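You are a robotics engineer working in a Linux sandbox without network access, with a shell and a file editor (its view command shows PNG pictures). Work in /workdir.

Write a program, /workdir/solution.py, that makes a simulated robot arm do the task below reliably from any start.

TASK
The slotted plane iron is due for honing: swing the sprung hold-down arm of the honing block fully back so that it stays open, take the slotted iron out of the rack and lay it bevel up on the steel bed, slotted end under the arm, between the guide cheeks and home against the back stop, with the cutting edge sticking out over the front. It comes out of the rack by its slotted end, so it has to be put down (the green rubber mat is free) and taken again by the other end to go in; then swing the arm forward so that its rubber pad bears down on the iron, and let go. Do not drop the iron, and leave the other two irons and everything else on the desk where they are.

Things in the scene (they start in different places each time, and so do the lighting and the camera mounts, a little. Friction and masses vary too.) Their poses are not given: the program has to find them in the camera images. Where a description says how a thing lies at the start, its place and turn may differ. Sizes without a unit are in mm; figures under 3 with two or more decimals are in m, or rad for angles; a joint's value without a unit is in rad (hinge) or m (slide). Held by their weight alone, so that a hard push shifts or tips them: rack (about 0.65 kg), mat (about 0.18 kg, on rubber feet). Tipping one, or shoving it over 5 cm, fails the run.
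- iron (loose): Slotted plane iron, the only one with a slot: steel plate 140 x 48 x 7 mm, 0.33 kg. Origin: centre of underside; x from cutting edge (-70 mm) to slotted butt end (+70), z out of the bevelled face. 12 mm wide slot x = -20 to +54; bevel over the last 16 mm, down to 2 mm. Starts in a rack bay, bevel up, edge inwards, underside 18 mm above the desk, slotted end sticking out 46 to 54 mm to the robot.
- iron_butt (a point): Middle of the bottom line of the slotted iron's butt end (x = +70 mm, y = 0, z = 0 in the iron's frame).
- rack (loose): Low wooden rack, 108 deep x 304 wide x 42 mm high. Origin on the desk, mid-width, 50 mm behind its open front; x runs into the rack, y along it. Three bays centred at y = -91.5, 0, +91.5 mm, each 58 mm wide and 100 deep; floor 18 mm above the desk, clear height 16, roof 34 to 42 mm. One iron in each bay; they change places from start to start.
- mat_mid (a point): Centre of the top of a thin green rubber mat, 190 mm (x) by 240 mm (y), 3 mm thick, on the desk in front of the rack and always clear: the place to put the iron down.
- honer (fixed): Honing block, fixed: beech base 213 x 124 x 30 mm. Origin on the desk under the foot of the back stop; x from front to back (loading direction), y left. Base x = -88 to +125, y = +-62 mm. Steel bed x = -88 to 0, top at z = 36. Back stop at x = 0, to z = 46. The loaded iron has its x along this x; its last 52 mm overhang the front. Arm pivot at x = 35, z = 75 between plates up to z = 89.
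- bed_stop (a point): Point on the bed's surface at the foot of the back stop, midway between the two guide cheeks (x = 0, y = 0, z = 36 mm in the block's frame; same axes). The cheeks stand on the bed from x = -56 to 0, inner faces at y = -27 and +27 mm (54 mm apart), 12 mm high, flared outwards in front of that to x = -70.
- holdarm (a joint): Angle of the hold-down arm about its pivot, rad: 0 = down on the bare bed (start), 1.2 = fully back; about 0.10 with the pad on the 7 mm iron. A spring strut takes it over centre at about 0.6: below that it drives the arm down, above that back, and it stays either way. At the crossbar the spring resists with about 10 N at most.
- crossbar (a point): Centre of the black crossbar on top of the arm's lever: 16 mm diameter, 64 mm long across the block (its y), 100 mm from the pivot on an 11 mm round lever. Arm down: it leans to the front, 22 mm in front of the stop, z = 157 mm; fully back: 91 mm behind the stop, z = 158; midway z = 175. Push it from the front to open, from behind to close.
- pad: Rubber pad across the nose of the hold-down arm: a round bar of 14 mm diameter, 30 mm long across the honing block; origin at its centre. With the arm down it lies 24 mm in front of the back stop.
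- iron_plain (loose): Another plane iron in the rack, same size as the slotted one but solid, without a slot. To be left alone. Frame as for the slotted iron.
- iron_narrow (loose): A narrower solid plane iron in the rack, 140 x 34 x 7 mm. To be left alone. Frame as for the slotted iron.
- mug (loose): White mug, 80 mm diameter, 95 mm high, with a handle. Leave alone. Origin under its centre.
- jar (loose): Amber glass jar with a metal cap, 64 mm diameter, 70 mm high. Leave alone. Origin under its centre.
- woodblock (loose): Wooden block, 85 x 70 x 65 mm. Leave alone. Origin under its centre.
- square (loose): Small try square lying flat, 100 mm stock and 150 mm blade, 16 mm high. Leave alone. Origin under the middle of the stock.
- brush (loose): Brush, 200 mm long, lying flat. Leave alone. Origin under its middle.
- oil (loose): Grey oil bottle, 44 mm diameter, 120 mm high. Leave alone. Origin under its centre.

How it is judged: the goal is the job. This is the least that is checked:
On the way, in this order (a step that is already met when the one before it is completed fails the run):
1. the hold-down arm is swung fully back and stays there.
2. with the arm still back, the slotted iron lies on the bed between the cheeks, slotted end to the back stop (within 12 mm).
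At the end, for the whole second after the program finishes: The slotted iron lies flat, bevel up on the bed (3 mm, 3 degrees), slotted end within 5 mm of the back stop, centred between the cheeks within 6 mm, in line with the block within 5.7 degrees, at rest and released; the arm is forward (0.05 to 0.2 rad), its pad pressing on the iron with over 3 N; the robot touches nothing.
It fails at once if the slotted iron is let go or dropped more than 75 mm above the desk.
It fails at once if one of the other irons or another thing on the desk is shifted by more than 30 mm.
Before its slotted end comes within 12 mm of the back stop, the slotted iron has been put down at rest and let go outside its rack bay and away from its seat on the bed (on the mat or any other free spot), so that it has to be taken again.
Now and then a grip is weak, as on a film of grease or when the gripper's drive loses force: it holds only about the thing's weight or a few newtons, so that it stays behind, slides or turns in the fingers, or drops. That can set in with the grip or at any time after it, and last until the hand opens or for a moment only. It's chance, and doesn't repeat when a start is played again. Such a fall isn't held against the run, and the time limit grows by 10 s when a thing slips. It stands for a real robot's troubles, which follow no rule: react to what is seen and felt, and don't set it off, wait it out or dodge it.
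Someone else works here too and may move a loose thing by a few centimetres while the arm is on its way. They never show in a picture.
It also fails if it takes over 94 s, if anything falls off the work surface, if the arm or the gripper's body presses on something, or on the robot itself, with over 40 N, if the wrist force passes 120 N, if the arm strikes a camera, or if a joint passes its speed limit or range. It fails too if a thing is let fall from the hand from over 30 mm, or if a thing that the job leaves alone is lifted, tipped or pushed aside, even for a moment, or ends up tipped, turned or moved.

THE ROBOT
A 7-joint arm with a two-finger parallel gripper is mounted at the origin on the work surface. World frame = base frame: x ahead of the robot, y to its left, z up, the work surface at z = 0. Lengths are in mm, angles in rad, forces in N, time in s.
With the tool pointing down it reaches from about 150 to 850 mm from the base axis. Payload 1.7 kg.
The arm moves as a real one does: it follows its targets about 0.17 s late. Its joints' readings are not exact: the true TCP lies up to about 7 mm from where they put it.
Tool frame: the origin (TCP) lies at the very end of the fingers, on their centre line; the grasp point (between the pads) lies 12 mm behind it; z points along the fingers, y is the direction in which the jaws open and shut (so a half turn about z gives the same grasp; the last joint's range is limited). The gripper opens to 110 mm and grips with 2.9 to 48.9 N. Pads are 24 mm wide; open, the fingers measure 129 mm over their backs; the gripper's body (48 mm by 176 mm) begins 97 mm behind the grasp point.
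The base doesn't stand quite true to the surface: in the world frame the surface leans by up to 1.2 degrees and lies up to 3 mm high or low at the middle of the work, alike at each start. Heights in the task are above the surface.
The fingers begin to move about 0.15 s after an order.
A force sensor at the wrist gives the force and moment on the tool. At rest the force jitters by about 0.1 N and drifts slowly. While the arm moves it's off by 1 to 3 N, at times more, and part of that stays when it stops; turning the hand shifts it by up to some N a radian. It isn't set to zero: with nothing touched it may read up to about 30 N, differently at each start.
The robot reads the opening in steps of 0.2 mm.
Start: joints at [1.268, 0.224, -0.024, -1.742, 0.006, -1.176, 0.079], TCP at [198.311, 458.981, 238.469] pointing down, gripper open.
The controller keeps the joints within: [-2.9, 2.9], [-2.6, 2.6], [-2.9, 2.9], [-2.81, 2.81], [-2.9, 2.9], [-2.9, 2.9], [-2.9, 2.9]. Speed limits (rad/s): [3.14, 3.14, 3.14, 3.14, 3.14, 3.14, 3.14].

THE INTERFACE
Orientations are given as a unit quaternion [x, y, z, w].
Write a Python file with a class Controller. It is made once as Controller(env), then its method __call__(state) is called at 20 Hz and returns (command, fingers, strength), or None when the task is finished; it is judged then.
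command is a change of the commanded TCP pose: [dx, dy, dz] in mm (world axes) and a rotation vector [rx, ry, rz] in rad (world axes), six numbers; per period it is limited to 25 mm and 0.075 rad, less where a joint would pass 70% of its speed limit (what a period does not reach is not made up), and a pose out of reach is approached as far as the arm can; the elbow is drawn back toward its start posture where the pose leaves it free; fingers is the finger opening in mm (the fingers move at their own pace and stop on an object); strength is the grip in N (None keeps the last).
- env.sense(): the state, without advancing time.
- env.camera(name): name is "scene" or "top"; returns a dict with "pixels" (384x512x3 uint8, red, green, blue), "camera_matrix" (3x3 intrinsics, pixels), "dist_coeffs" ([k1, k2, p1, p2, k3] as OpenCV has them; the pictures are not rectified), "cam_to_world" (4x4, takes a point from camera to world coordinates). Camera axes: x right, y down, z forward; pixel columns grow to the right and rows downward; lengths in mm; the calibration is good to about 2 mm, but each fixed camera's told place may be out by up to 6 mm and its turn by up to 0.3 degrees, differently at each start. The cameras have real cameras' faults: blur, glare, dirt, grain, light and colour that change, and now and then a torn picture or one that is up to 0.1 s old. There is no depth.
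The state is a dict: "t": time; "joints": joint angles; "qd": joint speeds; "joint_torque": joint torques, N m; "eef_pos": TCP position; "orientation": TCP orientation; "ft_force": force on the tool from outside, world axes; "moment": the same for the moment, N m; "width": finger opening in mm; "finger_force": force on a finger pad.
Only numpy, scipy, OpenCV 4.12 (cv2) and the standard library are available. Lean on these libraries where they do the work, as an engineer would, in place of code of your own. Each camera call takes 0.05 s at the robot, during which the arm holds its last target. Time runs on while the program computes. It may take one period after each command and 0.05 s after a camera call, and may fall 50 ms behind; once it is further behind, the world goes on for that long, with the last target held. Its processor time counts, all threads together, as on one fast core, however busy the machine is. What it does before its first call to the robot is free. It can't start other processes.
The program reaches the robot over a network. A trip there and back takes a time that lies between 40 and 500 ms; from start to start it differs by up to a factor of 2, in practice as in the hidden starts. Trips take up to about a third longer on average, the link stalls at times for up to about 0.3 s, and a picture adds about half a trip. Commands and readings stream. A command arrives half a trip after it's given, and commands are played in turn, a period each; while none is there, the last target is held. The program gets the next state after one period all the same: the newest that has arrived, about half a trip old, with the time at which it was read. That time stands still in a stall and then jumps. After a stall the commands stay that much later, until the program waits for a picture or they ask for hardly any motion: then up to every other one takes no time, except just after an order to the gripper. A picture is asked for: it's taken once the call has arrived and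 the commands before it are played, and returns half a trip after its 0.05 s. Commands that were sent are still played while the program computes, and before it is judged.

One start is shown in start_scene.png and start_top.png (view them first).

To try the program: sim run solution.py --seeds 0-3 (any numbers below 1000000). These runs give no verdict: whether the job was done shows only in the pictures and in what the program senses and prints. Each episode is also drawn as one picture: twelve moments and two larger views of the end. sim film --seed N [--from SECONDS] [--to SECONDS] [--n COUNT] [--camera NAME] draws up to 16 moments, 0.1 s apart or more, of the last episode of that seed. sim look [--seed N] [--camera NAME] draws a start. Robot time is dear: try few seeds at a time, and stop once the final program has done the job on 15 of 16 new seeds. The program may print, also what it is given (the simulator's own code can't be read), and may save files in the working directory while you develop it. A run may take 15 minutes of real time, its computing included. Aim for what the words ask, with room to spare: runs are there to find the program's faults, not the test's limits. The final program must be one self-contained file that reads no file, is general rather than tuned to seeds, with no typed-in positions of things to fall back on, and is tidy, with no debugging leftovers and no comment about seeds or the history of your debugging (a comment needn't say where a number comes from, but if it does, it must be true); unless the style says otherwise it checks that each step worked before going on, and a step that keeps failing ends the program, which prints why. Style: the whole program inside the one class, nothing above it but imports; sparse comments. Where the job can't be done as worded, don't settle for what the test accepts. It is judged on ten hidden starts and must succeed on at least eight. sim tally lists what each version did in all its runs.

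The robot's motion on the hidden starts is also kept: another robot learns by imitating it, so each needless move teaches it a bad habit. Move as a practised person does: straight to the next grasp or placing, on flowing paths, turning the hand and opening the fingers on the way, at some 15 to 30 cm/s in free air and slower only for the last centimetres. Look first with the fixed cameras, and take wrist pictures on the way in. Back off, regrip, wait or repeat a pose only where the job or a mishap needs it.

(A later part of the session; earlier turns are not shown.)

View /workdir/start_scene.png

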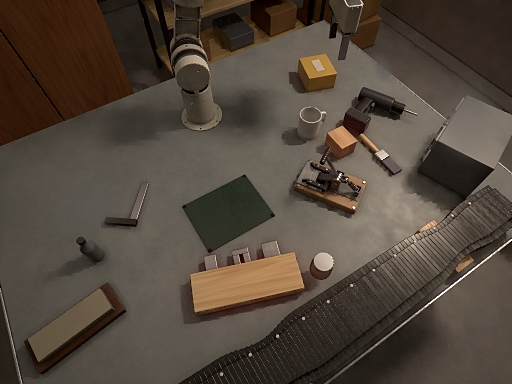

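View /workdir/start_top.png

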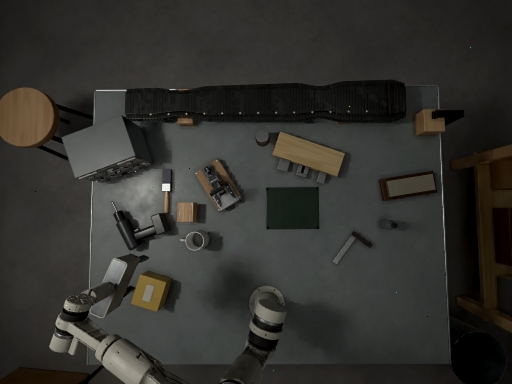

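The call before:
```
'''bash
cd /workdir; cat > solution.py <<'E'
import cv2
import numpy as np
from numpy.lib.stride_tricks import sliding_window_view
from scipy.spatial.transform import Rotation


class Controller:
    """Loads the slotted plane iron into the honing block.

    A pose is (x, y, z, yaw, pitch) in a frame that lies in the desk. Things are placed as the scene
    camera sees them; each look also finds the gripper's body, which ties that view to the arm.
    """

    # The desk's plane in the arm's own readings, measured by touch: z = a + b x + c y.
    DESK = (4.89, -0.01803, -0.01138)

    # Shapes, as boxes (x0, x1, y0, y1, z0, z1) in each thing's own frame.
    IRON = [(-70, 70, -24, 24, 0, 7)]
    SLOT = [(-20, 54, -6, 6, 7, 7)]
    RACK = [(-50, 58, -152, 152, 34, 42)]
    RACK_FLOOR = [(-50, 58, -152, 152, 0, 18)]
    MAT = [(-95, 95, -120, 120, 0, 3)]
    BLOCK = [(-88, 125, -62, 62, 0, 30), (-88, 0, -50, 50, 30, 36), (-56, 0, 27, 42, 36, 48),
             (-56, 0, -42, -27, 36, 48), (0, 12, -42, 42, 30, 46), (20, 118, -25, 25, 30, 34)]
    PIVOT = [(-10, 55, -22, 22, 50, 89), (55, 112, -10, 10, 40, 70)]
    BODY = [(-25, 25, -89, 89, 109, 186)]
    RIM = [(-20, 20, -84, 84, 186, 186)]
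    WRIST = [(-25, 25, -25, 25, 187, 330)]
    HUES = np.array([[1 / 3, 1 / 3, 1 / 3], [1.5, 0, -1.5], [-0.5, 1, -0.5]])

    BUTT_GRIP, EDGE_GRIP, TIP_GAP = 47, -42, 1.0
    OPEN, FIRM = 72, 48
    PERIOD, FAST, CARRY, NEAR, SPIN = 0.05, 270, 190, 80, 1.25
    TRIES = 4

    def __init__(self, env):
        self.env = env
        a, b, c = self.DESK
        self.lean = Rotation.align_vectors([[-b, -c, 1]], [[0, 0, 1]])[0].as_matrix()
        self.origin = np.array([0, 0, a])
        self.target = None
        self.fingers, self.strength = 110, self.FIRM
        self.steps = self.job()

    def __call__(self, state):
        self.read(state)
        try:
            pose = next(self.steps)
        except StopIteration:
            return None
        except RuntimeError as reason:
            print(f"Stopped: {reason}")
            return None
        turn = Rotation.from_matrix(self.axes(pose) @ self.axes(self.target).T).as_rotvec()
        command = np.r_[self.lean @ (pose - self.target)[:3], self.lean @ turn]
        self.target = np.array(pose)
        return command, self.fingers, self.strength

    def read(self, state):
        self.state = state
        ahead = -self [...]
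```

```text
seed 3: ran (26.44 s, 0.12 s of it while the program computed)
  peaks : {'wrist_N': 48.25, 'joint_speed': 0.36}
     6.22 offset [-6.16  6.49  0.    0.    0.  ] 1.89
     6.22 lever [[0.57, 0.59], [0.77, 0.01]]
     6.22 iron in rack [6.79 0.87 0.  ] 1.57
    13.85 offset [-7.05  4.1   0.    0.    0.  ] 2.1
    13.85 iron [  3.1  -10.99   0.  ] 0.03 2.84
    18.04 offset [-7.2   9.88  0.    0.    0.  ] 1.7
    18.04 lever [[0.77, 0.01]]
    18.04 0.76
    19.64 home -55.27 0.25 39.5 -8.47 2.5 0.98
    24.92 offset [-7.62 14.64  0.    0.    0.  ] 1.72
    24.92 lever [[-0.02, 0.73]]
seed 3 drawn, picture: /workdir/pics/film_31_3.png
0.00 open_arm/move | 193.9 456.2 242.3 4.30 | e 0.1 0.5 -0.1 | F 0.0 0.0 0.0 | M 0.00 0.00 0.00 | w 110.4 0
0.54 open_arm/move | 194.0 456.3 242.3 4.30 | e 2.4 7.3 -1.1 | F 0.0 -0.0 -0.1 | M -0.01 0.00 0.00 | w 110.4 0
0.64 open_arm/move | 193.8 456.3 242.3 4.31 | e 8.4 25.9 -3.8 | F -0.3 -0.1 0.2 | M -0.01 0.01 -0.00 | w 110.4 0
0.74 open_arm/move | 195.3 455.4 242.4 4.31 | e 16.1 49.0 -7.6 | F -0.2 -0.8 0.5 | M -0.05 0.01 0.01 | w 103.8 0
0.83 open_arm/move | 201.6 450.7 241.6 4.30 | e 22.1 66.9 -10.7 | F -2.3 -1.7 -1.4 | M -0.05 0.02 0.00 | w 90.3 0
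0.94 open_arm/move | 216.1 437.7 238.5 4.28 | e 22.8 74.1 -11.4 | F 0.5 -1.0 -0.4 | M -0.05 0.02 0.01 | w 73.0 0
1.03 open_arm/move | 233.0 422.8 235.3 4.26 | e 22.4 78.5 -11.9 | F -1.1 -1.5 -1.8 | M -0.00 0.00 0.00 | w 58.3 0
1.14 open_arm/move | 254.2 404.2 231.3 4.24 | e 20.1 77.4 -11.7 | F -0.2 -0.2 -1.3 | M -0.00 0.00 0.01 | w 40.8 0
1.24 open_arm/move | 274.1 386.8 228.2 4.22 | e 18.4 78.1 -12.3 | F -0.6 0.1 1.8 | M -0.00 0.00 0.01 | w 24.8 0
1.34 open_arm/move | 294.0 369.3 224.9 4.19 | e 16.7 78.5 -12.8 | F -0.0 0.4 1.9 | M 0.00 0.00 0.00 | w 8.6 0
1.43 open_arm/move | 312.3 353.2 221.5 4.17 | e 15.5 81.1 -13.2 | F -1.2 0.6 1.3 | M 0.01 0.00 0.01 | w 1.3 0
1.53 open_arm/move | 332.1 335.5 217.5 4.15 | e 13.4 81.5 -13.1 | F 1.8 0.6 -0.4 | M 0.01 0.01 0.01 | w 0.4 0
1.63 open_arm/move | 351.3 317.2 213.0 4.13 | e 10.5 82.0 -12.4 | F 1.8 -0.2 0.5 | M -0.00 -0.00 0.01 | w 0.4 0
1.73 open_arm/move | 369.5 301.1 209.5 4.11 | e 9.0 84.5 -12.6 | F -0.8 2.3 1.8 | M 0.00 0.01 -0.00 | w 0.4 0
1.83 open_arm/move | 391.1 282.2 205.5 4.08 | e 6.8 82.6 -12.4 | F 2.2 1.4 0.6 | M 0.00 0.00 0.01 | w 0.4 0
1.94 open_arm/move | 412.6 263.2 201.4 4.06 | e 4.6 80.7 -12.1 | F 1.4 2.8 -0.4 | M -0.00 0.01 0.01 | w 0.4 0
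2.03 open_arm/move | 430.9 247.1 198.0 4.04 | e 3.0 83.0 -12.4 | F 0.9 -2.2 0.8 | M 0.00 0.00 0.02 | w 0.4 0
2.13 open_arm/move | 450.8 229.6 194.2 4.02 | e 1.0 82.7 -12.6 | F 1.1 0.0 1.1 | M -0.00 0.01 0.01 | w 0.4 0
2.24 open_arm/move | 472.5 210.6 190.2 3.99 | e -2.9 73.5 -15.1 | F -0.4 0.8 0.9 | M -0.00 0.01 0.01 | w 0.4 0
2.33 open_arm/move | 489.5 196.0 187.1 3.98 | e -9.0 58.4 -23.2 | F -1.4 1.1 0.5 | M -0.00 0.02 0.01 | w 0.4 0
2.43 open_arm/move | 510.6 177.0 182.6 3.95 | e -16.6 30.4 -31.1 | F 1.1 1.2 2.5 | M 0.06 0.00 0.01 | w 0.4 0
2.54 open_arm/move | 527.0 164.6 175.2 3.93 | e -21.0 9.7 -30.6 | F 1.6 0.8 0.9 | M 0.08 -0.02 0.01 | w 0.4 0
2.64 open_arm/move | 536.7 163.1 164.4 3.93 | e -21.4 1.6 -20.9 | F -2.0 1.3 -1.7 | M 0.03 0.00 0.01 | w 0.4 0
2.73 open_arm/move | 542.0 167.2 154.0 3.93 | e -20.7 0.8 -8.9 | F -1.0 0.8 0.2 | M 0.01 0.01 0.01 | w 0.4 0
2.83 open_arm/move | 546.6 172.5 146.8 3.93 | e -19.6 1.3 1.4 | F -0.3 0.1 -0.1 | M -0.00 0.02 0.02 | w 0.4 0
2.93 open_arm/move | 551.1 176.5 144.7 3.93 | e -19.6 1.0 6.6 | F 12.1 -2.1 4.8 | M -0.36 -2.38 -0.01 | w 0.4 6
3.04 open_arm/move | 551.5 176.7 145.2 3.93 | e -25.4 0.9 8.7 | F 16.4 -1.8 7.4 | M -0.42 -3.59 -0.03 | w 0.4 10
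3.12 open_arm/move | 553.8 178.9 147.2 3.93 | e -28.6 0.7 9.0 | F 20.1 -6.5 9.9 | M -1.17 -3.89 0.10 | w 0.4 10
3.24 open_arm/move | 558.8 183.9 151.6 3.93 | e -28.1 0.7 6.4 | F 21.5 -6.0 15.9 | M -1.48 -4.16 0.13 | w 0.4 11
3.34 open_arm/move | 564.0 189.0 155.4 3.93 | e -27.4 0.6 3.9 | F 21.2 -7.1 19.2 | M -1.63 -3.94 0.12 | w 0.4 10
3.43 open_arm/move | 570.2 194.6 158.0 3.93 | e -25.8 0.2 2.2 | F 11.9 -3.9 9.1 | M -0.74 -2.21 0.08 | w 0.4 6
3.53 open_arm/move | 576.7 200.3 159.2 3.93 | e -24.0 -0.3 1.3 | F 9.0 -3.0 8.6 | M -0.45 -1.72 0.01 | w 0.4 4
3.63 open_arm/move | 582.5 205.9 160.6 3.93 | e -22.6 -0.5 -0.1 | F 5.5 -0.2 5.3 | M -0.17 -1.06 0.01 | w 0.4 3
3.73 open_arm/move | 588.0 211.4 161.3 3.93 | e -21.6 -0.5 -1.2 | F 3.2 0.6 3.6 | M 0.03 -0.54 0.00 | w 0.4 1
3.83 open_arm/move | 593.3 217.2 161.1 3.93 | e -20.0 0.2 -1.9 | F -0.1 0.4 0.3 | M 0.07 -0.10 0.01 | w 0.4 0
3.93 open_arm/move | 597.7 222.8 160.4 3.93 | e -12.2 5.2 -1.3 | F -0.6 -0.3 0.7 | M -0.01 0.01 0.01 | w 0.4 0
4.04 open_arm/move | 602.7 227.6 159.7 3.93 | e 8.3 16.7 1.0 | F -0.0 0.8 0.1 | M -0.01 0.02 0.01 | w 0.4 0
4.14 open_arm/move | 606.9 230.1 159.0 3.92 | e 33.3 31.3 4.3 | F -0.7 0.2 -0.7 | M -0.04 0.07 0.00 | w 0.4 0
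4.23 open_arm/move | 608.8 226.1 158.9 3.91 | e 52.0 43.9 7.0 | F -2.0 -0.0 -0.8 | M -0.06 0.08 0.01 | w 0.4 0
4.34 open_arm/move | 607.8 209.1 159.9 3.87 | e 58.0 51.0 8.6 | F 0.3 1.1 -1.7 | M -0.04 0.07 0.02 | w 0.7 0
4.44 open_arm/move | 605.2 184.3 162.7 3.81 | e 56.7 54.5 8.4 | F 0.8 -0.7 0.5 | M -0.00 0.02 0.01 | w 11.6 0
4.53 open_arm/move | 602.5 160.3 165.7 3.76 | e 55.5 58.5 6.8 | F -0.2 -1.9 -0.8 | M -0.01 0.02 0.02 | w 25.8 0
4.63 open_arm/move | 599.2 134.6 168.7 3.70 | e 51.7 61.2 0.4 | F 1.2 -1.5 -0.1 | M -0.01 0.01 0.02 | w 41.8 0
4.74 open_arm/move | 595.4 106.8 171.3 3.64 | e 45.9 61.6 -10.4 | F -0.4 -0.1 -1.1 | M -0.01 0.01 0.02 | w 59.2 0
4.84 open_arm/move | 592.2 81.3 171.7 3.58 | e 41.8 63.1 -20.2 | F -0.1 -1.2 -2.8 | M -0.00 0.01 0.02 | w 70.1 0
4.94 open_arm/move | 588.8 56.3 168.0 3.52 | e 37.9 64.8 -25.9 | F 1.4 -0.9 -0.6 | M -0.01 0.01 0.02 | w 71.8 0
5.04 open_arm/move | 585.2 31.8 160.8 3.47 | e 33.9 66.7 -28.1 | F -0.5 0.2 -1.0 | M -0.00 0.01 0.02 | w 71.9 0
5.14 open_arm/move | 581.8 7.4 152.7 3.41 | e 30.1 68.5 -29.5 | F -0.3 0.3 0.5 | M -0.01 0.01 0.02 | w 71.9 0
5.23 open_arm/move | 578.7 -14.9 144.4 3.36 | e 27.3 71.8 -30.6 | F 1.2 3.5 0.8 | M -0.02 0.00 0.04 | w 71.9 0
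5.34 open_arm/move | 575.1 -41.2 134.3 3.30 | e 22.2 71.0 -30.0 | F 0.2 0.3 0.7 | M -0.01 0.01 0.02 | w 71.9 0
5.43 open_arm/move | 572.0 -63.5 125.7 3.25 | e 17.4 67.6 -32.2 | F -0.7 -0.2 1.5 | M -0.01 0.00 0.04 | w 71.9 0
5.54 open_arm/move | 568.4 -89.8 115.5 3.19 | e 9.7 48.9 -35.4 | F -1.8 0.3 -2.5 | M -0.00 0.00 0.03 | w 71.9 0
5.63 open_arm/move | 565.5 -110.9 106.6 3.14 | e 4.5 28.7 -39.7 | F -0.2 0.6 0.8 | M 0.03 -0.01 0.03 | w 71.9 0
5.73 open_arm/move | 563.0 -128.8 95.6 3.10 | e 1.5 10.9 -36.2 | F 0.8 0.8 1.5 | M 0.04 0.00 0.03 | w 71.9 0
5.83 open_arm/move | 561.4 -137.7 83.8 3.09 | e 0.3 2.0 -25.8 | F -0.5 1.4 -0.3 | M 0.06 -0.00 0.03 | w 71.9 0
6.12 open_arm/look/settle/wait | 561.0 -138.6 59.4 3.08 | e -0.2 1.0 -1.4 | F -0.3 0.7 -0.2 | M -0.01 0.00 0.03 | w 71.9 0
6.22 unload/take/move | 561.4 -139.0 58.8 3.08 | e 0.3 0.6 -1.0 | F 0.2 0.3 -0.1 | M -0.01 0.01 0.03 | w 71.9 0
6.49 unload/take/move | 561.0 -139.2 57.3 3.08 | e 0.2 0.8 -2.4 | F -0.1 0.4 -0.0 | M -0.01 0.00 0.03 | w 71.9 0
6.58 unload/take/move | 561.0 -139.5 57.5 3.08 | e 0.9 1.8 -10.5 | F 0.0 0.2 0.2 | M -0.01 0.01 0.04 | w 71.9 0
6.69 unload/take/move | 561.2 -139.7 57.2 3.08 | e 2.0 3.0 -20.2 | F 0.0 -0.2 -0.0 | M -0.01 0.01 0.04 | w 71.9 0
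6.80 unload/take/move | 561.4 -140.2 54.5 3.08 | e 2.7 3.3 -25.3 | F -0.4 0.4 0.1 | M -0.01 0.01 0.03 | w 71.9 0
6.90 unload/take/move | 560.7 -141.3 47.4 3.08 | e 2.2 2.3 -23.6 | F -0.4 0.3 -0.7 | M -0.02 0.01 0.03 | w 71.9 0
6.98 unload/take/move | 559.5 -142.2 39.6 3.08 | e 1.0 1.3 -19.2 | F -0.3 -0.2 -0.5 | M -0.01 0.01 0.03 | w 71.9 0
7.09 unload/take/move | 558.4 -143.1 30.7 3.08 | e -0.0 0.4 -11.6 | F -1.0 0.2 0.0 | M -0.01 0.00 0.04 | w 71.9 0
7.19 unload/take/settle/wait | 558.2 -143.4 25.0 3.08 | e -0.2 0.1 -6.0 | F 0.0 0.7 -0.4 | M -0.01 0.01 0.03 | w 71.9 0
7.29 unload/take/settle/wait | 558.3 -143.4 21.4 3.08 | e -0.1 0.0 -2.4 | F 0.2 0.7 -0.5 | M -0.02 0.01 0.03 | w 71.9 0
7.32 unload/take/settle/wait | 558.3 -143.4 20.9 3.08 | e -0.1 0.0 -1.9 | F 0.2 0.5 -0.3 | M -0.02 0.01 0.03 | w 71.9 0
7.50 unload/take/wait | 558.4 -143.4 19.1 3.08 | e 0.1 0.1 -0.1 | F -0.3 0.4 -0.1 | M -0.01 0.01 0.04 | w 71.9 0
7.59 unload/take/wait | 558.3 -143.4 18.7 3.08 | e -0.0 0.0 0.3 | F 0.1 0.6 -0.2 | M -0.01 0.01 0.03 | w 71.9 0
7.69 unload/take/wait | 558.2 -143.4 18.3 3.08 | e -0.2 0.0 0.7 | F 0.1 0.5 -0.3 | M -0.01 0.00 0.04 | w 71.9 0
7.80 unload/take/wait | 558.2 -143.4 18.4 3.08 | e -0.2 0.1 0.6 | F 0.0 0.9 -0.1 | M -0.01 0.01 0.04 | w 68.4 0
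7.89 unload/take/wait | 558.3 -143.4 18.7 3.08 | e -0.0 0.1 0.3 | F 0.0 0.4 0.1 | M -0.01 0.00 0.05 | w 55.8 0
8.00 unload/move | 558.3 -143.3 18.7 3.08 | e -0.0 0.2 0.5 | F -0.4 0.2 -1.2 | M -0.05 0.08 0.03 | w 47.3 48
8.10 unload/move | 558.3 -143.3 18.7 3.08 | e 0.2 0.2 1.6 | F -0.6 0.3 -1.9 | M -0.04 0.09 0.03 | w 47.3 48
8.20 unload/move | 558.3 -143.3 18.8 3.08 | e 3.6 0.1 3.1 | F -0.5 0.3 -2.1 | M -0.04 0.08 0.04 | w 47.3 48
8.28 unload/move | 558.3 -143.4 18.9 3.08 | e 12.9 0.1 3.6 | F -0.3 0.1 -2.1 | M -0.04 0.03 0.05 | w 47.3 48
8.39 unload/move | 558.3 -143.4 19.4 3.08 | e 25.3 0.1 3.1 | F -0.1 0.8 -2.7 | M -0.02 -0.06 0.04 | w 47.3 48
8.50 unload/move | 556.0 -143.3 20.6 3.08 | e 35.7 0.1 1.9 | F -1.1 0.6 -3.0 | M 0.00 -0.06 0.03 | w 47.3 48
8.58 unload/move | 551.0 -142.9 21.5 3.08 | e 43.4 0.1 1.0 | F -1.2 0.4 -2.9 | M -0.01 -0.07 0.04 | w 47.3 48
8.70 unload/move | 539.7 -141.7 22.1 3.08 | e 44.7 0.6 0.4 | F -0.4 0.2 -3.3 | M -0.00 -0.13 0.04 | w 47.3 48
8.80 unload/move | 527.8 -140.2 22.3 3.08 | e 45.5 1.2 0.2 | F 0.4 0.2 -3.4 | M -0.03 -0.13 0.04 | w 47.3 48
8.90 unload/move | 515.4 -139.6 22.5 3.08 | e 45.5 1.1 0.7 | F -0.9 1.4 -4.1 | M -0.01 -0.14 0.03 | w 47.3 48
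8.98 unload/move | 505.0 -139.1 22.6 3.08 | e 46.2 0.8 4.0 | F -2.3 1.3 -3.5 | M -0.01 -0.14 0.03 | w 47.3 48
9.09 unload/move | 491.3 -138.3 22.6 3.08 | e 40.1 0.1 8.4 | F -1.1 -0.2 -3.1 | M -0.01 -0.15 0.04 | w 47.3 48
9.20 unload/move | 477.5 -137.6 23.0 3.08 | e 29.2 -1.7 9.8 | F -0.4 0.1 -3.2 | M -0.03 -0.15 0.04 | w 47.3 48
9.30 unload/move | 465.5 -137.5 25.0 3.05 | e 17.8 -4.3 8.0 | F 0.4 1.7 -2.5 | M -0.01 -0.19 0.05 | w 47.3 48
9.40 unload/move | 456.2 -136.9 28.7 3.00 | e 9.1 -6.5 4.3 | F 0.9 0.8 -2.6 | M 0.01 -0.20 0.04 | w 47.3 48
9.50 unload/move | 451.1 -135.5 31.7 2.91 | e 5.0 -7.9 1.3 | F -1.0 1.9 -1.8 | M 0.01 -0.19 0.05 | w 47.3 48
9.60 unload/move | 449.4 -133.5 33.2 2.80 | e 4.4 -8.3 -0.2 | F -0.5 0.9 -2.2 | M -0.01 -0.11 0.05 | w 47.3 48
9.69 unload/move | 447.9 -131.1 33.6 2.70 | e 4.0 -8.5 -0.6 | F -0.6 1.6 -2.5 | M 0.00 -0.18 0.04 | w 47.3 48
9.80 unload/move | 447.3 -128.3 33.6 2.57 | e 4.5 -7.9 -0.6 | F 0.6 0.4 -2.8 | M 0.00 -0.15 0.05 | w 47.3 48
9.90 unload/move | 447.2 -125.8 33.7 2.45 | e 5.4 -7.3 -0.7 | F -1.1 0.9 -2.4 | M 0.00 -0.15 0.05 | w 47.3 48
10.00 unload/move | 447.1 -123.4 33.6 2.33 | e 6.2 -6.6 -0.6 | F -0.5 0.8 -4.6 | M -0.00 -0.16 0.06 | w 47.3 48
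10.09 unload/move | 447.0 -121.1 33.6 2.21 | e 7.0 -5.9 -0.6 | F -0.2 -0.1 -4.0 | M 0.01 -0.15 0.06 | w 47.3 48
10.20 unload/move | 447.0 -118.4 33.6 2.08 | e 7.6 -4.8 -0.6 | F 0.1 0.7 -2.9 | M 0.01 -0.15 0.05 | w 47.3 48
10.30 unload/move | 446.9 -116.0 33.6 1.96 | e 8.1 -3.9 -0.6 | F -1.4 1.4 -2.4 | M 0.00 -0.15 0.06 | w 47.3 48
10.38 unload/move | 446.8 -113.9 33.6 1.86 | e 8.9 -3.1 -0.6 | F 0.6 0.3 -3.3 | M 0.02 -0.15 0.06 | w 47.3 48
10.49 unload/move | 446.8 -111.2 33.6 1.73 | e 9.0 -1.9 -0.6 | F -0.4 2.3 -2.9 | M 0.02 -0.15 0.05 | w 47.3 48
10.59 unload/move | 446.7 -108.8 33.6 1.61 | e 9.1 -0.8 -0.6 | F -1.2 0.7 -3.6 | M 0.01 -0.15 0.07 | w 47.3 48
10.70 unload/move | 446.6 -106.1 33.6 1.47 | e 9.0 0.4 -0.6 | F -0.7 -0.2 -3.8 | M 0.01 -0.14 0.06 | w 47.3 48
10.79 unload/move | 446.6 -103.9 33.6 1.36 | e 9.0 1.5 -0.7 | F -0.3 1.5 -4.2 | M 0.00 -0.15 0.07 | w 47.3 48
10.90 unload/move | 446.5 -101.2 33.6 1.23 | e 7.9 2.4 -2.9 | F -1.5 0.7 -3.8 | M 0.02 -0.15 0.06 | w 47.3 48
11.00 unload/move | 446.4 -98.8 33.6 1.11 | e 6.0 2.5 -8.7 | F -0.4 -1.2 -3.8 | M 0.02 -0.14 0.05 | w 47.3 48
11.08 unload/move | 446.4 -96.7 33.5 1.01 | e 4.1 2.0 -16.4 | F 0.0 0.8 -4.7 | M 0.03 -0.14 0.05 | w 47.3 48
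11.20 unload/move | 446.2 -94.2 32.3 0.89 | e 1.9 0.7 -21.6 | F 0.3 1.1 -2.9 | M 0.07 -0.12 0.04 | w 47.3 48
11.30 unload/move | 447.4 -93.5 29.2 0.83 | e 0.6 1.2 -22.0 | F -0.8 0.1 -3.9 | M 0.01 -0.18 0.04 | w 47.3 48
11.40 unload/move | 447.7 -92.9 23.2 0.80 | e -0.1 1.0 -17.8 | F -0.3 0.2 -4.2 | M 0.01 -0.14 0.05 | w 47.3 48
11.49 unload/move | 447.3 -91.9 16.5 0.79 | e -0.5 0.1 -12.0 | F -1.2 0.5 -3.6 | M 0.03 -0.15 0.04 | w 47.3 48
11.60 unload/move | 446.9 -92.0 10.5 0.79 | e -0.1 -0.2 -6.2 | F -0.7 -0.1 -3.8 | M 0.02 -0.16 0.05 | w 47.3 48
11.70 unload/settle/wait | 446.8 -92.3 7.3 0.79 | e 0.1 0.0 -3.0 | F -0.6 0.1 -3.1 | M 0.00 -0.15 0.05 | w 47.3 48
11.80 unload/release/wait | 446.7 -92.4 5.1 0.79 | e 0.3 0.0 -0.8 | F -0.2 0.6 -2.5 | M 0.00 -0.14 0.05 | w 47.3 48
11.90 unload/release/wait | 446.7 -92.4 4.3 0.79 | e 0.2 0.0 0.0 | F -0.4 0.7 0.4 | M 0.07 0.02 0.03 | w 47.3 48
12.00 unload/release/wait | 446.8 -92.4 4.3 0.79 | e 0.2 0.0 -0.0 | F -0.4 0.6 -0.7 | M 0.08 0.07 0.02 | w 47.3 48
12.09 unload/release/wait | 446.8 -92.4 4.3 0.79 | e 0.2 0.0 -0.0 | F -0.7 0.5 -1.0 | M 0.05 0.11 0.02 | w 47.3 48
12.20 unload/move | 447.1 -92.5 4.5 0.79 | e -0.0 0.3 -0.0 | F -0.9 0.1 -0.1 | M 0.01 -0.01 0.05 | w 57.4 0
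12.30 unload/move | 447.2 -92.4 4.5 0.79 | e -0.1 0.3 2.0 | F -0.7 0.2 0.0 | M 0.01 -0.01 0.04 | w 65.0 0
12.39 unload/move | 447.1 -92.3 4.4 0.79 | e -0.1 0.2 7.7 | F -0.5 0.2 -0.1 | M 0.00 -0.01 0.05 | w 65.9 0
12.48 unload/move | 447.0 -92.3 4.5 0.79 | e -0.1 0.1 13.3 | F -0.6 0.1 -0.2 | M 0.01 0.00 0.05 | w 66.1 0
12.58 unload/move | 447.1 -92.3 5.3 0.79 | e -0.1 0.2 14.6 | F -0.6 0.3 -0.8 | M 0.01 -0.00 0.05 | w 66.1 0
12.70 load/take/move | 447.0 -92.3 9.3 0.79 | e -0.3 0.1 10.7 | F 0.0 0.5 -0.6 | M 0.00 0.00 0.05 | w 66.1 0
12.79 load/take/move | 446.6 -92.3 13.9 0.79 | e -4.9 -0.1 6.2 | F -0.5 0.0 0.1 | M 0.02 0.00 0.05 | w 66.1 0
12.89 load/take/move | 446.8 -92.3 17.8 0.79 | e -18.0 -0.1 2.6 | F -0.3 -0.4 -0.4 | M 0.01 -0.00 0.05 | w 66.1 0
12.99 load/take/move | 447.4 -92.3 19.7 0.79 | e -35.9 0.5 1.1 | F -0.1 -0.0 -0.2 | M 0.00 -0.02 0.04 | w 66.1 0
13.10 load/take/move | 445.2 -94.1 20.1 0.79 | e -50.9 0.2 1.1 | F -0.3 0.1 -0.3 | M 0.02 -0.05 0.04 | w 66.1 0
13.18 load/take/move | 440.1 -98.9 20.1 0.79 | e -61.4 0.0 1.5 | F 0.3 0.3 -0.8 | M 0.01 -0.06 0.05 | w 66.1 0
13.29 load/take/move | 429.3 -109.8 20.4 0.79 | e -59.1 -0.0 1.5 | F -2.7 -0.2 0.0 | M 0.01 -0.03 0.05 | w 66.1 0
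13.39 load/take/move | 417.4 -121.9 20.9 0.79 | e -46.9 0.0 1.1 | F -1.2 -0.1 0.5 | M 0.01 -0.01 0.04 | w 66.1 0
13.50 load/take/look/settle/wait | 404.2 -135.2 21.5 0.79 | e -28.4 0.1 0.5 | F 1.3 0.6 -0.5 | M 0.01 0.00 0.04 | w 66.1 0
13.60 load/take/look/settle/wait | 393.4 -145.8 21.8 0.78 | e -13.3 -0.0 0.2 | F -1.9 -0.3 -2.5 | M 0.01 0.04 0.04 | w 66.1 0
13.70 load/take/look/settle/wait | 387.2 -152.2 22.1 0.78 | e -4.4 0.1 -0.1 | F -1.7 0.5 -0.2 | M 0.00 0.04 0.05 | w 66.1 0
13.79 load/take/look/settle/wait | 385.2 -154.4 22.1 0.78 | e -1.5 0.2 -0.1 | F -1.4 -0.0 0.6 | M 0.01 0.02 0.05 | w 66.1 0
14.13 load/take/move | 384.3 -154.9 22.0 0.79 | e -0.1 -0.8 -0.4 | F -0.6 0.3 -0.2 | M 0.02 -0.01 0.05 | w 66.1 0
14.23 load/take/move | 384.2 -155.0 22.0 0.79 | e 1.8 -4.4 -2.4 | F -0.5 0.1 -0.2 | M 0.01 -0.00 0.05 | w 66.1 0
14.33 load/take/move | 384.3 -155.3 21.9 0.79 | e 4.2 -8.8 -6.1 | F -0.4 0.3 0.1 | M 0.01 -0.01 0.04 | w 66.1 0
14.44 load/take/move | 385.3 -155.6 21.2 0.79 | e 4.6 -10.0 -10.0 | F -0.6 0.7 -0.3 | M 0.04 0.00 0.05 | w 66.1 0
14.54 load/take/move | 389.4 -156.9 19.0 0.80 | e 2.7 -6.2 -12.2 | F -0.8 0.3 0.1 | M 0.01 -0.01 0.05 | w 66.1 0
14.64 load/take/move | 393.6 -158.4 15.2 0.81 | e 0.8 -2.3 -10.7 | F -1.0 -0.3 -0.0 | M -0.01 -0.02 0.05 | w 66.1 0
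14.74 load/take/move | 395.1 -159.0 10.7 0.81 | e 0.2 -0.7 -6.7 | F -0.4 1.2 0.1 | M 0.01 -0.00 0.04 | w 66.1 0
14.84 load/take/settle/wait | 395.5 -159.2 8.3 0.82 | e 0.1 -0.3 -4.3 | F -1.5 6.9 38.8 | M 2.78 0.02 0.05 | w 66.1 20
14.93 load/take/settle/wait | 395.6 -159.2 8.1 0.82 | e 0.1 -0.2 -4.1 | F -2.2 11.1 49.7 | M 4.00 0.24 0.09 | w 66.1 25
14.93 load/take/settle/wait | 395.6 -159.2 8.1 0.82 | e 0.1 -0.2 -4.1 | F -2.2 11.1 49.7 | M 4.00 0.24 0.09 | w 66.1 25
14.93 load/take/settle/wait | 395.6 -159.2 8.1 0.82 | e 0.1 -0.2 -4.1 | F -2.2 11.1 49.7 | M 4.00 0.24 0.09 | w 66.1 25
15.24 load/take/wait | 396.5 -159.3 4.2 0.82 | e -0.5 0.5 -0.2 | F -0.6 0.9 0.6 | M 0.16 -0.07 0.03 | w 66.1 0
15.34 load/take/wait | 396.3 -159.5 4.0 0.82 | e -0.3 0.5 0.0 | F -0.5 0.2 0.1 | M 0.03 -0.02 0.05 | w 66.1 0
15.43 load/take/wait | 396.0 -159.5 3.7 0.82 | e -0.0 0.3 0.3 | F -0.6 0.1 0.0 | M 0.01 -0.00 0.05 | w 66.1 0
15.53 load/take/wait | 395.8 -159.4 3.4 0.82 | e 0.1 0.0 0.6 | F -0.5 -0.1 1.4 | M 0.04 -0.01 0.04 | w 66.1 1
15.63 load/take/wait | 395.6 -159.3 3.5 0.82 | e 0.1 -0.2 0.5 | F -0.3 1.0 0.5 | M 0.40 0.03 0.06 | w 64.2 1
15.73 load/take/wait | 394.7 -158.8 3.4 0.82 | e 0.4 -1.2 0.6 | F -1.1 2.3 0.3 | M 0.50 0.10 0.09 | w 51.2 1
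15.84 load/move | 395.4 -159.2 3.6 0.82 | e 0.2 -0.4 1.2 | F -1.0 0.7 -2.3 | M 0.18 0.07 0.13 | w 47.7 47
15.94 load/move | 395.6 -159.2 3.8 0.82 | e 0.0 -0.2 5.0 | F -0.8 0.5 -2.4 | M 0.16 0.07 0.12 | w 47.7 47
16.03 load/move | 395.7 -159.2 3.8 0.82 | e 1.5 0.8 11.8 | F -1.0 0.7 -2.4 | M 0.17 0.07 0.12 | w 47.7 47
16.14 load/move | 395.8 -159.3 3.9 0.82 | e 9.2 5.5 18.1 | F -1.1 0.7 -2.4 | M 0.15 0.07 0.12 | w 47.7 47
16.24 load/move | 396.0 -159.4 4.4 0.82 | e 22.9 14.1 22.8 | F -0.7 0.2 -2.5 | M 0.14 0.08 0.10 | w 47.7 47
16.34 load/move | 395.8 -159.3 6.4 0.82 | e 38.4 23.1 25.6 | F -0.7 -0.4 -4.2 | M -0.01 0.13 0.05 | w 47.7 47
16.44 load/move | 394.7 -158.6 11.0 0.81 | e 53.9 31.1 25.8 | F -1.5 0.4 -3.8 | M 0.00 0.19 0.04 | w 47.7 47
16.54 load/move | 396.4 -153.9 17.4 0.81 | e 64.6 38.6 23.7 | F -1.8 -0.8 -2.9 | M -0.05 0.21 0.04 | w 47.7 47
16.64 load/move | 399.6 -143.0 23.5 0.81 | e 69.7 42.9 20.1 | F -1.9 0.3 -2.5 | M -0.02 0.17 0.05 | w 47.7 47
16.74 load/move | 403.8 -128.2 29.1 0.81 | e 71.3 45.1 15.3 | F -1.3 -1.3 -3.6 | M -0.01 0.16 0.05 | w 47.7 47
16.84 load/move | 407.7 -111.1 34.1 0.81 | e 71.5 45.7 10.6 | F 1.8 0.1 -4.5 | M -0.01 0.12 0.05 | w 47.7 47
16.94 load/move | 410.8 -93.5 38.4 0.81 | e 71.9 45.2 6.5 | F 0.6 2.1 -2.6 | M 0.00 0.12 0.05 | w 47.7 47
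17.03 load/move | 413.6 -77.4 41.5 0.80 | e 73.4 45.7 3.7 | F -0.6 0.3 -1.6 | M 0.01 0.14 0.05 | w 47.7 47
17.13 load/move | 417.5 -60.0 43.7 0.80 | e 73.3 46.0 1.8 | F -0.4 -0.1 -4.3 | M -0.00 0.12 0.04 | w 47.7 47
17.23 load/move | 421.2 -42.4 44.7 0.80 | e 72.9 46.0 1.0 | F -1.5 -0.8 -4.8 | M -0.00 0.13 0.05 | w 47.7 47
17.33 load/move | 425.2 -24.9 45.8 0.80 | e 68.6 43.7 0.2 | F -1.4 -0.9 -4.0 | M -0.00 0.13 0.05 | w 47.7 47
17.43 load/move | 429.0 -7.4 46.3 0.80 | e 57.3 36.9 -0.3 | F -1.5 0.2 -4.3 | M -0.00 0.13 0.05 | w 47.7 47
17.54 load/look/settle/wait | 433.1 11.6 46.6 0.79 | e 41.2 26.8 -0.6 | F -1.8 0.6 -4.0 | M 0.00 0.13 0.05 | w 47.7 47
17.64 load/look/settle/wait | 436.8 28.9 46.8 0.79 | e 26.2 17.3 -0.8 | F -0.5 -0.2 -3.2 | M 0.02 0.11 0.05 | w 47.7 47
17.73 load/look/settle/wait | 439.9 43.2 47.1 0.79 | e 13.8 9.5 -1.1 | F 1.1 -0.1 -3.3 | M 0.04 0.07 0.06 | w 47.7 47
17.84 load/look/settle/wait | 442.1 54.3 47.0 0.79 | e 4.4 3.3 -1.0 | F 0.0 2.0 -3.4 | M 0.05 0.04 0.04 | w 47.7 47
17.94 load/look/settle/wait | 442.7 58.0 46.7 0.79 | e 1.4 1.1 -0.7 | F -0.3 0.3 -3.4 | M 0.03 0.10 0.05 | w 47.7 47
18.04 load/slide_home/move | 442.7 58.7 46.4 0.79 | e 1.0 0.5 -0.4 | F -0.9 -0.2 -3.4 | M -0.00 0.14 0.05 | w 47.7 47
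18.48 load/slide_home/move | 443.0 59.9 46.0 0.79 | e 1.3 -0.5 -0.7 | F -0.6 -0.1 -3.4 | M 0.00 0.13 0.05 | w 47.7 47
18.59 load/slide_home/move | 443.0 59.8 46.0 0.79 | e 5.3 -1.4 -2.2 | F -0.6 -0.2 -3.2 | M -0.01 0.13 0.05 | w 47.7 47
18.69 load/slide_home/move | 443.3 60.0 45.8 0.79 | e 10.1 -2.7 -4.1 | F -1.0 0.3 -3.5 | M 0.01 0.16 0.05 | w 47.7 47
18.79 load/slide_home/move | 445.2 61.1 45.0 0.79 | e 11.9 -3.1 -4.9 | F -0.8 0.3 -3.2 | M 0.01 0.15 0.05 | w 47.7 47
18.89 load/slide_home/move | 448.8 63.2 43.5 0.79 | e 9.3 -2.4 -3.9 | F -0.2 -0.1 -3.4 | M 0.00 0.13 0.05 | w 47.7 47
18.98 load/slide_home | 452.0 65.1 41.9 0.79 | e 8.8 -1.6 -2.4 | F -0.4 0.2 -2.8 | M -0.01 0.12 0.04 | w 47.7 47
19.08 load/slide_home | 455.1 67.0 40.3 0.79 | e 11.3 -0.7 -0.8 | F -0.5 -0.1 -3.6 | M 0.00 0.10 0.05 | w 47.7 47
19.18 load/slide_home | 456.8 68.0 39.6 0.79 | e 15.4 -0.2 -0.1 | F -1.8 0.0 -3.5 | M 0.02 0.17 0.05 | w 47.7 47
19.28 load/slide_home | 459.8 69.9 39.6 0.78 | e 17.8 0.6 -0.1 | F -1.6 -0.2 -3.2 | M -0.01 0.17 0.05 | w 47.7 47
19.38 load/slide_home | 463.9 73.8 39.7 0.78 | e 18.2 0.8 -0.2 | F -1.3 -0.9 -3.5 | M -0.01 0.14 0.05 | w 47.7 47
19.49 load/slide_home | 468.4 78.6 39.6 0.79 | e 17.7 0.6 -0.1 | F -0.6 -0.6 -3.7 | M -0.00 0.13 0.04 | w 47.7 47
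19.58 load/slide_home | 470.4 82.5 39.1 0.79 | e 16.5 -0.6 0.4 | F -3.2 3.5 -3.0 | M 0.72 0.73 0.36 | w 47.7 48
19.69 load/slide_home/settle/wait | 470.7 84.1 38.1 0.79 | e -0.2 -1.5 1.4 | F -13.4 2.8 -1.9 | M 0.60 2.80 0.12 | w 47.7 47
19.78 load/slide_home/settle/wait | 476.7 90.3 38.4 0.79 | e -8.7 -1.5 1.1 | F -1.6 3.0 -2.5 | M 1.06 0.23 0.53 | w 47.7 48
19.88 load/slide_home/settle/wait | 478.2 91.7 38.8 0.79 | e -10.8 -1.5 0.7 | F 1.2 3.3 -3.3 | M 0.67 -0.08 0.38 | w 47.7 48
19.98 load/slide_home/settle/wait | 473.7 87.2 38.9 0.79 | e -4.5 -1.5 0.6 | F -1.7 3.0 -2.6 | M 0.51 0.12 0.30 | w 47.7 48
20.09 load/slide_home/settle/wait | 471.6 84.7 39.2 0.79 | e -1.2 -1.3 0.3 | F -0.1 4.4 -3.7 | M 0.92 0.01 0.52 | w 47.7 48
20.18 load/slide_home/settle/wait | 471.4 84.3 39.3 0.79 | e -0.8 -1.1 0.2 | F 0.1 5.3 -3.8 | M 1.19 -0.05 0.67 | w 47.7 48
20.29 load/release/wait | 471.2 83.9 39.3 0.79 | e -0.4 -1.0 0.2 | F 0.3 6.1 -3.7 | M 1.28 -0.07 0.71 | w 47.7 48
20.39 load/release/wait | 471.1 83.7 39.3 0.79 | e -0.1 -0.9 0.2 | F 0.1 6.1 -3.6 | M 1.32 -0.09 0.74 | w 47.8 48
20.49 load/release/wait | 471.0 83.7 39.3 0.79 | e -0.1 -0.9 0.2 | F 0.3 5.8 -3.4 | M 1.25 -0.06 0.70 | w 47.7 48
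20.58 load/release/wait | 471.8 83.2 39.5 0.78 | e -0.3 -0.1 -0.0 | F -0.2 -0.2 0.3 | M -0.02 -0.02 0.04 | w 51.3 0
20.88 close_arm/move | 472.7 81.9 40.0 0.78 | e -0.0 1.6 0.9 | F -0.5 0.2 0.1 | M 0.01 0.00 0.05 | w 65.9 0
20.98 close_arm/move | 472.5 82.3 39.9 0.78 | e 0.2 1.1 7.8 | F -0.4 0.2 -0.2 | M 0.01 -0.00 0.05 | w 66.1 0
21.07 close_arm/move | 472.2 82.6 40.1 0.79 | e 5.5 0.6 21.2 | F -0.5 0.3 -0.4 | M 0.01 -0.01 0.05 | w 66.1 0
21.18 close_arm/move | 471.0 82.4 42.3 0.79 | e 20.7 -0.1 35.8 | F -0.0 -0.2 -0.9 | M 0.01 0.01 0.05 | w 66.1 0
21.27 close_arm/move | 471.6 82.9 49.1 0.78 | e 39.0 0.0 46.9 | F -0.1 0.4 -1.4 | M 0.01 0.04 0.05 | w 66.1 0
21.36 close_arm/move | 476.2 86.7 60.8 0.78 | e 52.5 0.6 53.2 | F -1.2 1.7 -1.1 | M -0.00 0.05 0.05 | w 66.1 0
21.48 close_arm/move | 487.7 97.6 79.5 0.78 | e 56.1 1.0 52.4 | F 1.2 0.7 1.2 | M 0.01 0.03 0.05 | w 65.3 0
21.57 close_arm/move | 499.5 109.1 95.4 0.78 | e 59.9 1.2 52.3 | F -0.7 1.7 1.3 | M 0.00 -0.00 0.05 | w 54.8 0
21.68 close_arm/move | 513.7 123.1 114.5 0.78 | e 61.7 1.3 45.3 | F -1.7 0.7 1.1 | M 0.01 0.01 0.04 | w 38.1 0
21.77 close_arm/move | 526.1 135.4 130.6 0.78 | e 66.7 1.4 39.4 | F 0.4 -0.3 0.5 | M 0.00 0.01 0.04 | w 23.4 0
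21.88 close_arm/move | 541.8 150.8 147.6 0.78 | e 67.3 1.6 32.2 | F 0.4 -0.9 0.9 | M 0.01 0.00 0.04 | w 6.1 0
21.97 close_arm/move | 555.6 164.7 159.4 0.79 | e 71.0 1.6 27.8 | F -0.3 1.1 0.1 | M 0.01 0.00 0.04 | w 0.9 0
22.07 close_arm/move | 572.4 181.6 171.2 0.79 | e 71.8 1.5 18.7 | F 0.2 -0.0 -0.7 | M 0.01 0.01 0.04 | w 0.4 0
22.18 close_arm/move | 588.4 197.6 180.8 0.79 | e 74.7 1.5 9.2 | F -1.5 -0.2 0.4 | M 0.00 0.01 0.05 | w 0.4 0
22.27 close_arm/move | 605.1 214.2 187.9 0.79 | e 76.2 1.6 1.9 | F -1.7 1.0 1.2 | M 0.01 0.00 0.04 | w 0.4 0
22.38 close_arm/move | 622.4 231.5 191.3 0.79 | e 70.6 1.7 -5.7 | F -0.0 2.0 0.0 | M 0.01 0.01 0.05 | w 0.4 0
22.48 close_arm/move | 640.0 249.3 192.3 0.79 | e 53.1 1.6 -18.0 | F -1.8 1.5 1.9 | M 0.01 -0.00 0.05 | w 0.4 0
22.57 close_arm/move | 656.9 266.3 191.4 0.79 | e 30.4 1.5 -31.8 | F -1.4 0.4 1.0 | M 0.01 -0.04 0.05 | w 0.4 0
22.68 close_arm/move | 669.4 279.1 186.1 0.79 | e 11.4 1.3 -37.7 | F -1.2 -0.7 1.2 | M 0.01 -0.07 0.05 | w 0.4 0
22.77 close_arm/move | 674.3 284.8 176.0 0.79 | e -1.0 0.7 -31.7 | F 1.1 0.4 -0.4 | M -0.00 -0.04 0.05 | w 0.4 0
22.88 close_arm/move | 676.3 288.2 161.7 0.79 | e -11.3 -0.3 -16.9 | F -0.3 0.3 -1.1 | M 0.01 -0.04 0.05 | w 0.4 0
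22.96 close_arm/move | 675.6 287.7 152.7 0.79 | e -16.5 -0.4 -5.5 | F -0.6 -0.1 0.9 | M 0.01 -0.03 0.05 | w 0.4 0
23.07 close_arm/move | 672.4 284.2 145.8 0.79 | e -17.5 -0.3 4.5 | F 0.2 0.7 -1.1 | M -0.00 -0.01 0.05 | w 0.4 0
23.18 close_arm/move | 667.8 280.5 145.1 0.79 | e -17.7 -0.8 7.9 | F -1.1 -0.2 -0.0 | M 0.01 -0.01 0.05 | w 0.4 0
23.27 close_arm/move | 664.9 277.7 147.3 0.79 | e -19.7 -0.9 8.0 | F 4.9 -0.9 -6.6 | M -0.27 -1.24 0.04 | w 0.4 3
23.38 close_arm/move | 662.0 274.9 150.4 0.79 | e -21.9 -0.9 6.8 | F 7.9 -2.6 -3.8 | M -0.32 -1.68 0.05 | w 0.4 4
23.47 close_arm/move | 658.7 271.5 153.5 0.79 | e -23.6 -0.9 5.2 | F 8.2 -0.8 -3.0 | M -0.26 -1.82 0.03 | w 0.4 4
23.57 close_arm/move | 654.5 267.4 156.8 0.79 | e -24.1 -0.9 3.0 | F 8.8 -1.0 -0.9 | M -0.21 -1.91 0.03 | w 0.4 5
23.67 close_arm/move | 650.8 263.7 159.4 0.79 | e -25.4 -0.9 1.1 | F 8.7 -1.2 1.9 | M -0.14 -1.94 0.02 | w 0.4 5
23.77 close_arm/move | 646.4 259.2 162.0 0.79 | e -25.6 -0.9 -1.4 | F 8.9 -0.7 5.1 | M -0.02 -1.90 0.03 | w 0.4 5
23.88 close_arm/move | 642.1 254.9 164.1 0.79 | e -26.1 -0.9 -3.6 | F 9.3 1.2 8.4 | M 0.12 -1.77 0.01 | w 0.4 4
23.97 close_arm/move | 637.8 250.5 165.3 0.79 | e -26.4 -0.8 -5.4 | F 6.5 0.4 7.7 | M 0.12 -1.38 0.02 | w 0.4 3
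24.07 close_arm/move | 631.9 244.4 164.5 0.79 | e -23.4 -0.7 -4.0 | F 4.5 0.5 3.4 | M 0.07 -0.75 0.04 | w 0.4 2
24.18 close_arm/move | 625.0 237.1 162.1 0.79 | e -15.0 -0.5 5.4 | F 0.6 0.1 0.8 | M 0.02 -0.17 0.05 | w 0.4 0
24.27 close_arm/move | 619.4 230.9 159.8 0.79 | e -4.3 -0.1 21.1 | F -0.3 0.5 -0.3 | M 0.00 0.01 0.05 | w 0.4 0
24.38 close_arm/move | 616.2 227.4 161.4 0.79 | e 3.4 0.1 33.0 | F -0.6 -0.6 -0.9 | M 0.00 0.02 0.05 | w 0.4 0
24.47 close_arm/move | 614.9 226.2 167.6 0.79 | e 6.8 0.0 34.3 | F -1.6 0.8 -0.3 | M 0.02 0.03 0.04 | w 0.4 0
24.57 close_arm/move | 616.6 226.8 180.7 0.79 | e 5.5 0.8 22.7 | F -1.6 0.8 0.9 | M -0.00 0.01 0.05 | w 0.4 0
24.68 close_arm/look/settle/wait | 619.1 229.3 193.0 0.79 | e 2.1 0.8 10.4 | F -0.2 -1.7 1.1 | M 0.01 -0.02 0.05 | w 0.4 0
24.77 close_arm/look/settle/wait | 620.2 230.6 199.7 0.79 | e 0.3 0.6 3.7 | F -0.6 -0.6 0.4 | M 0.01 -0.02 0.05 | w 0.4 0
24.87 close_arm/look/settle/wait | 620.1 231.0 202.2 0.79 | e 0.1 0.3 1.3 | F -0.4 0.1 0.0 | M 0.01 -0.01 0.05 | w 0.4 0
```

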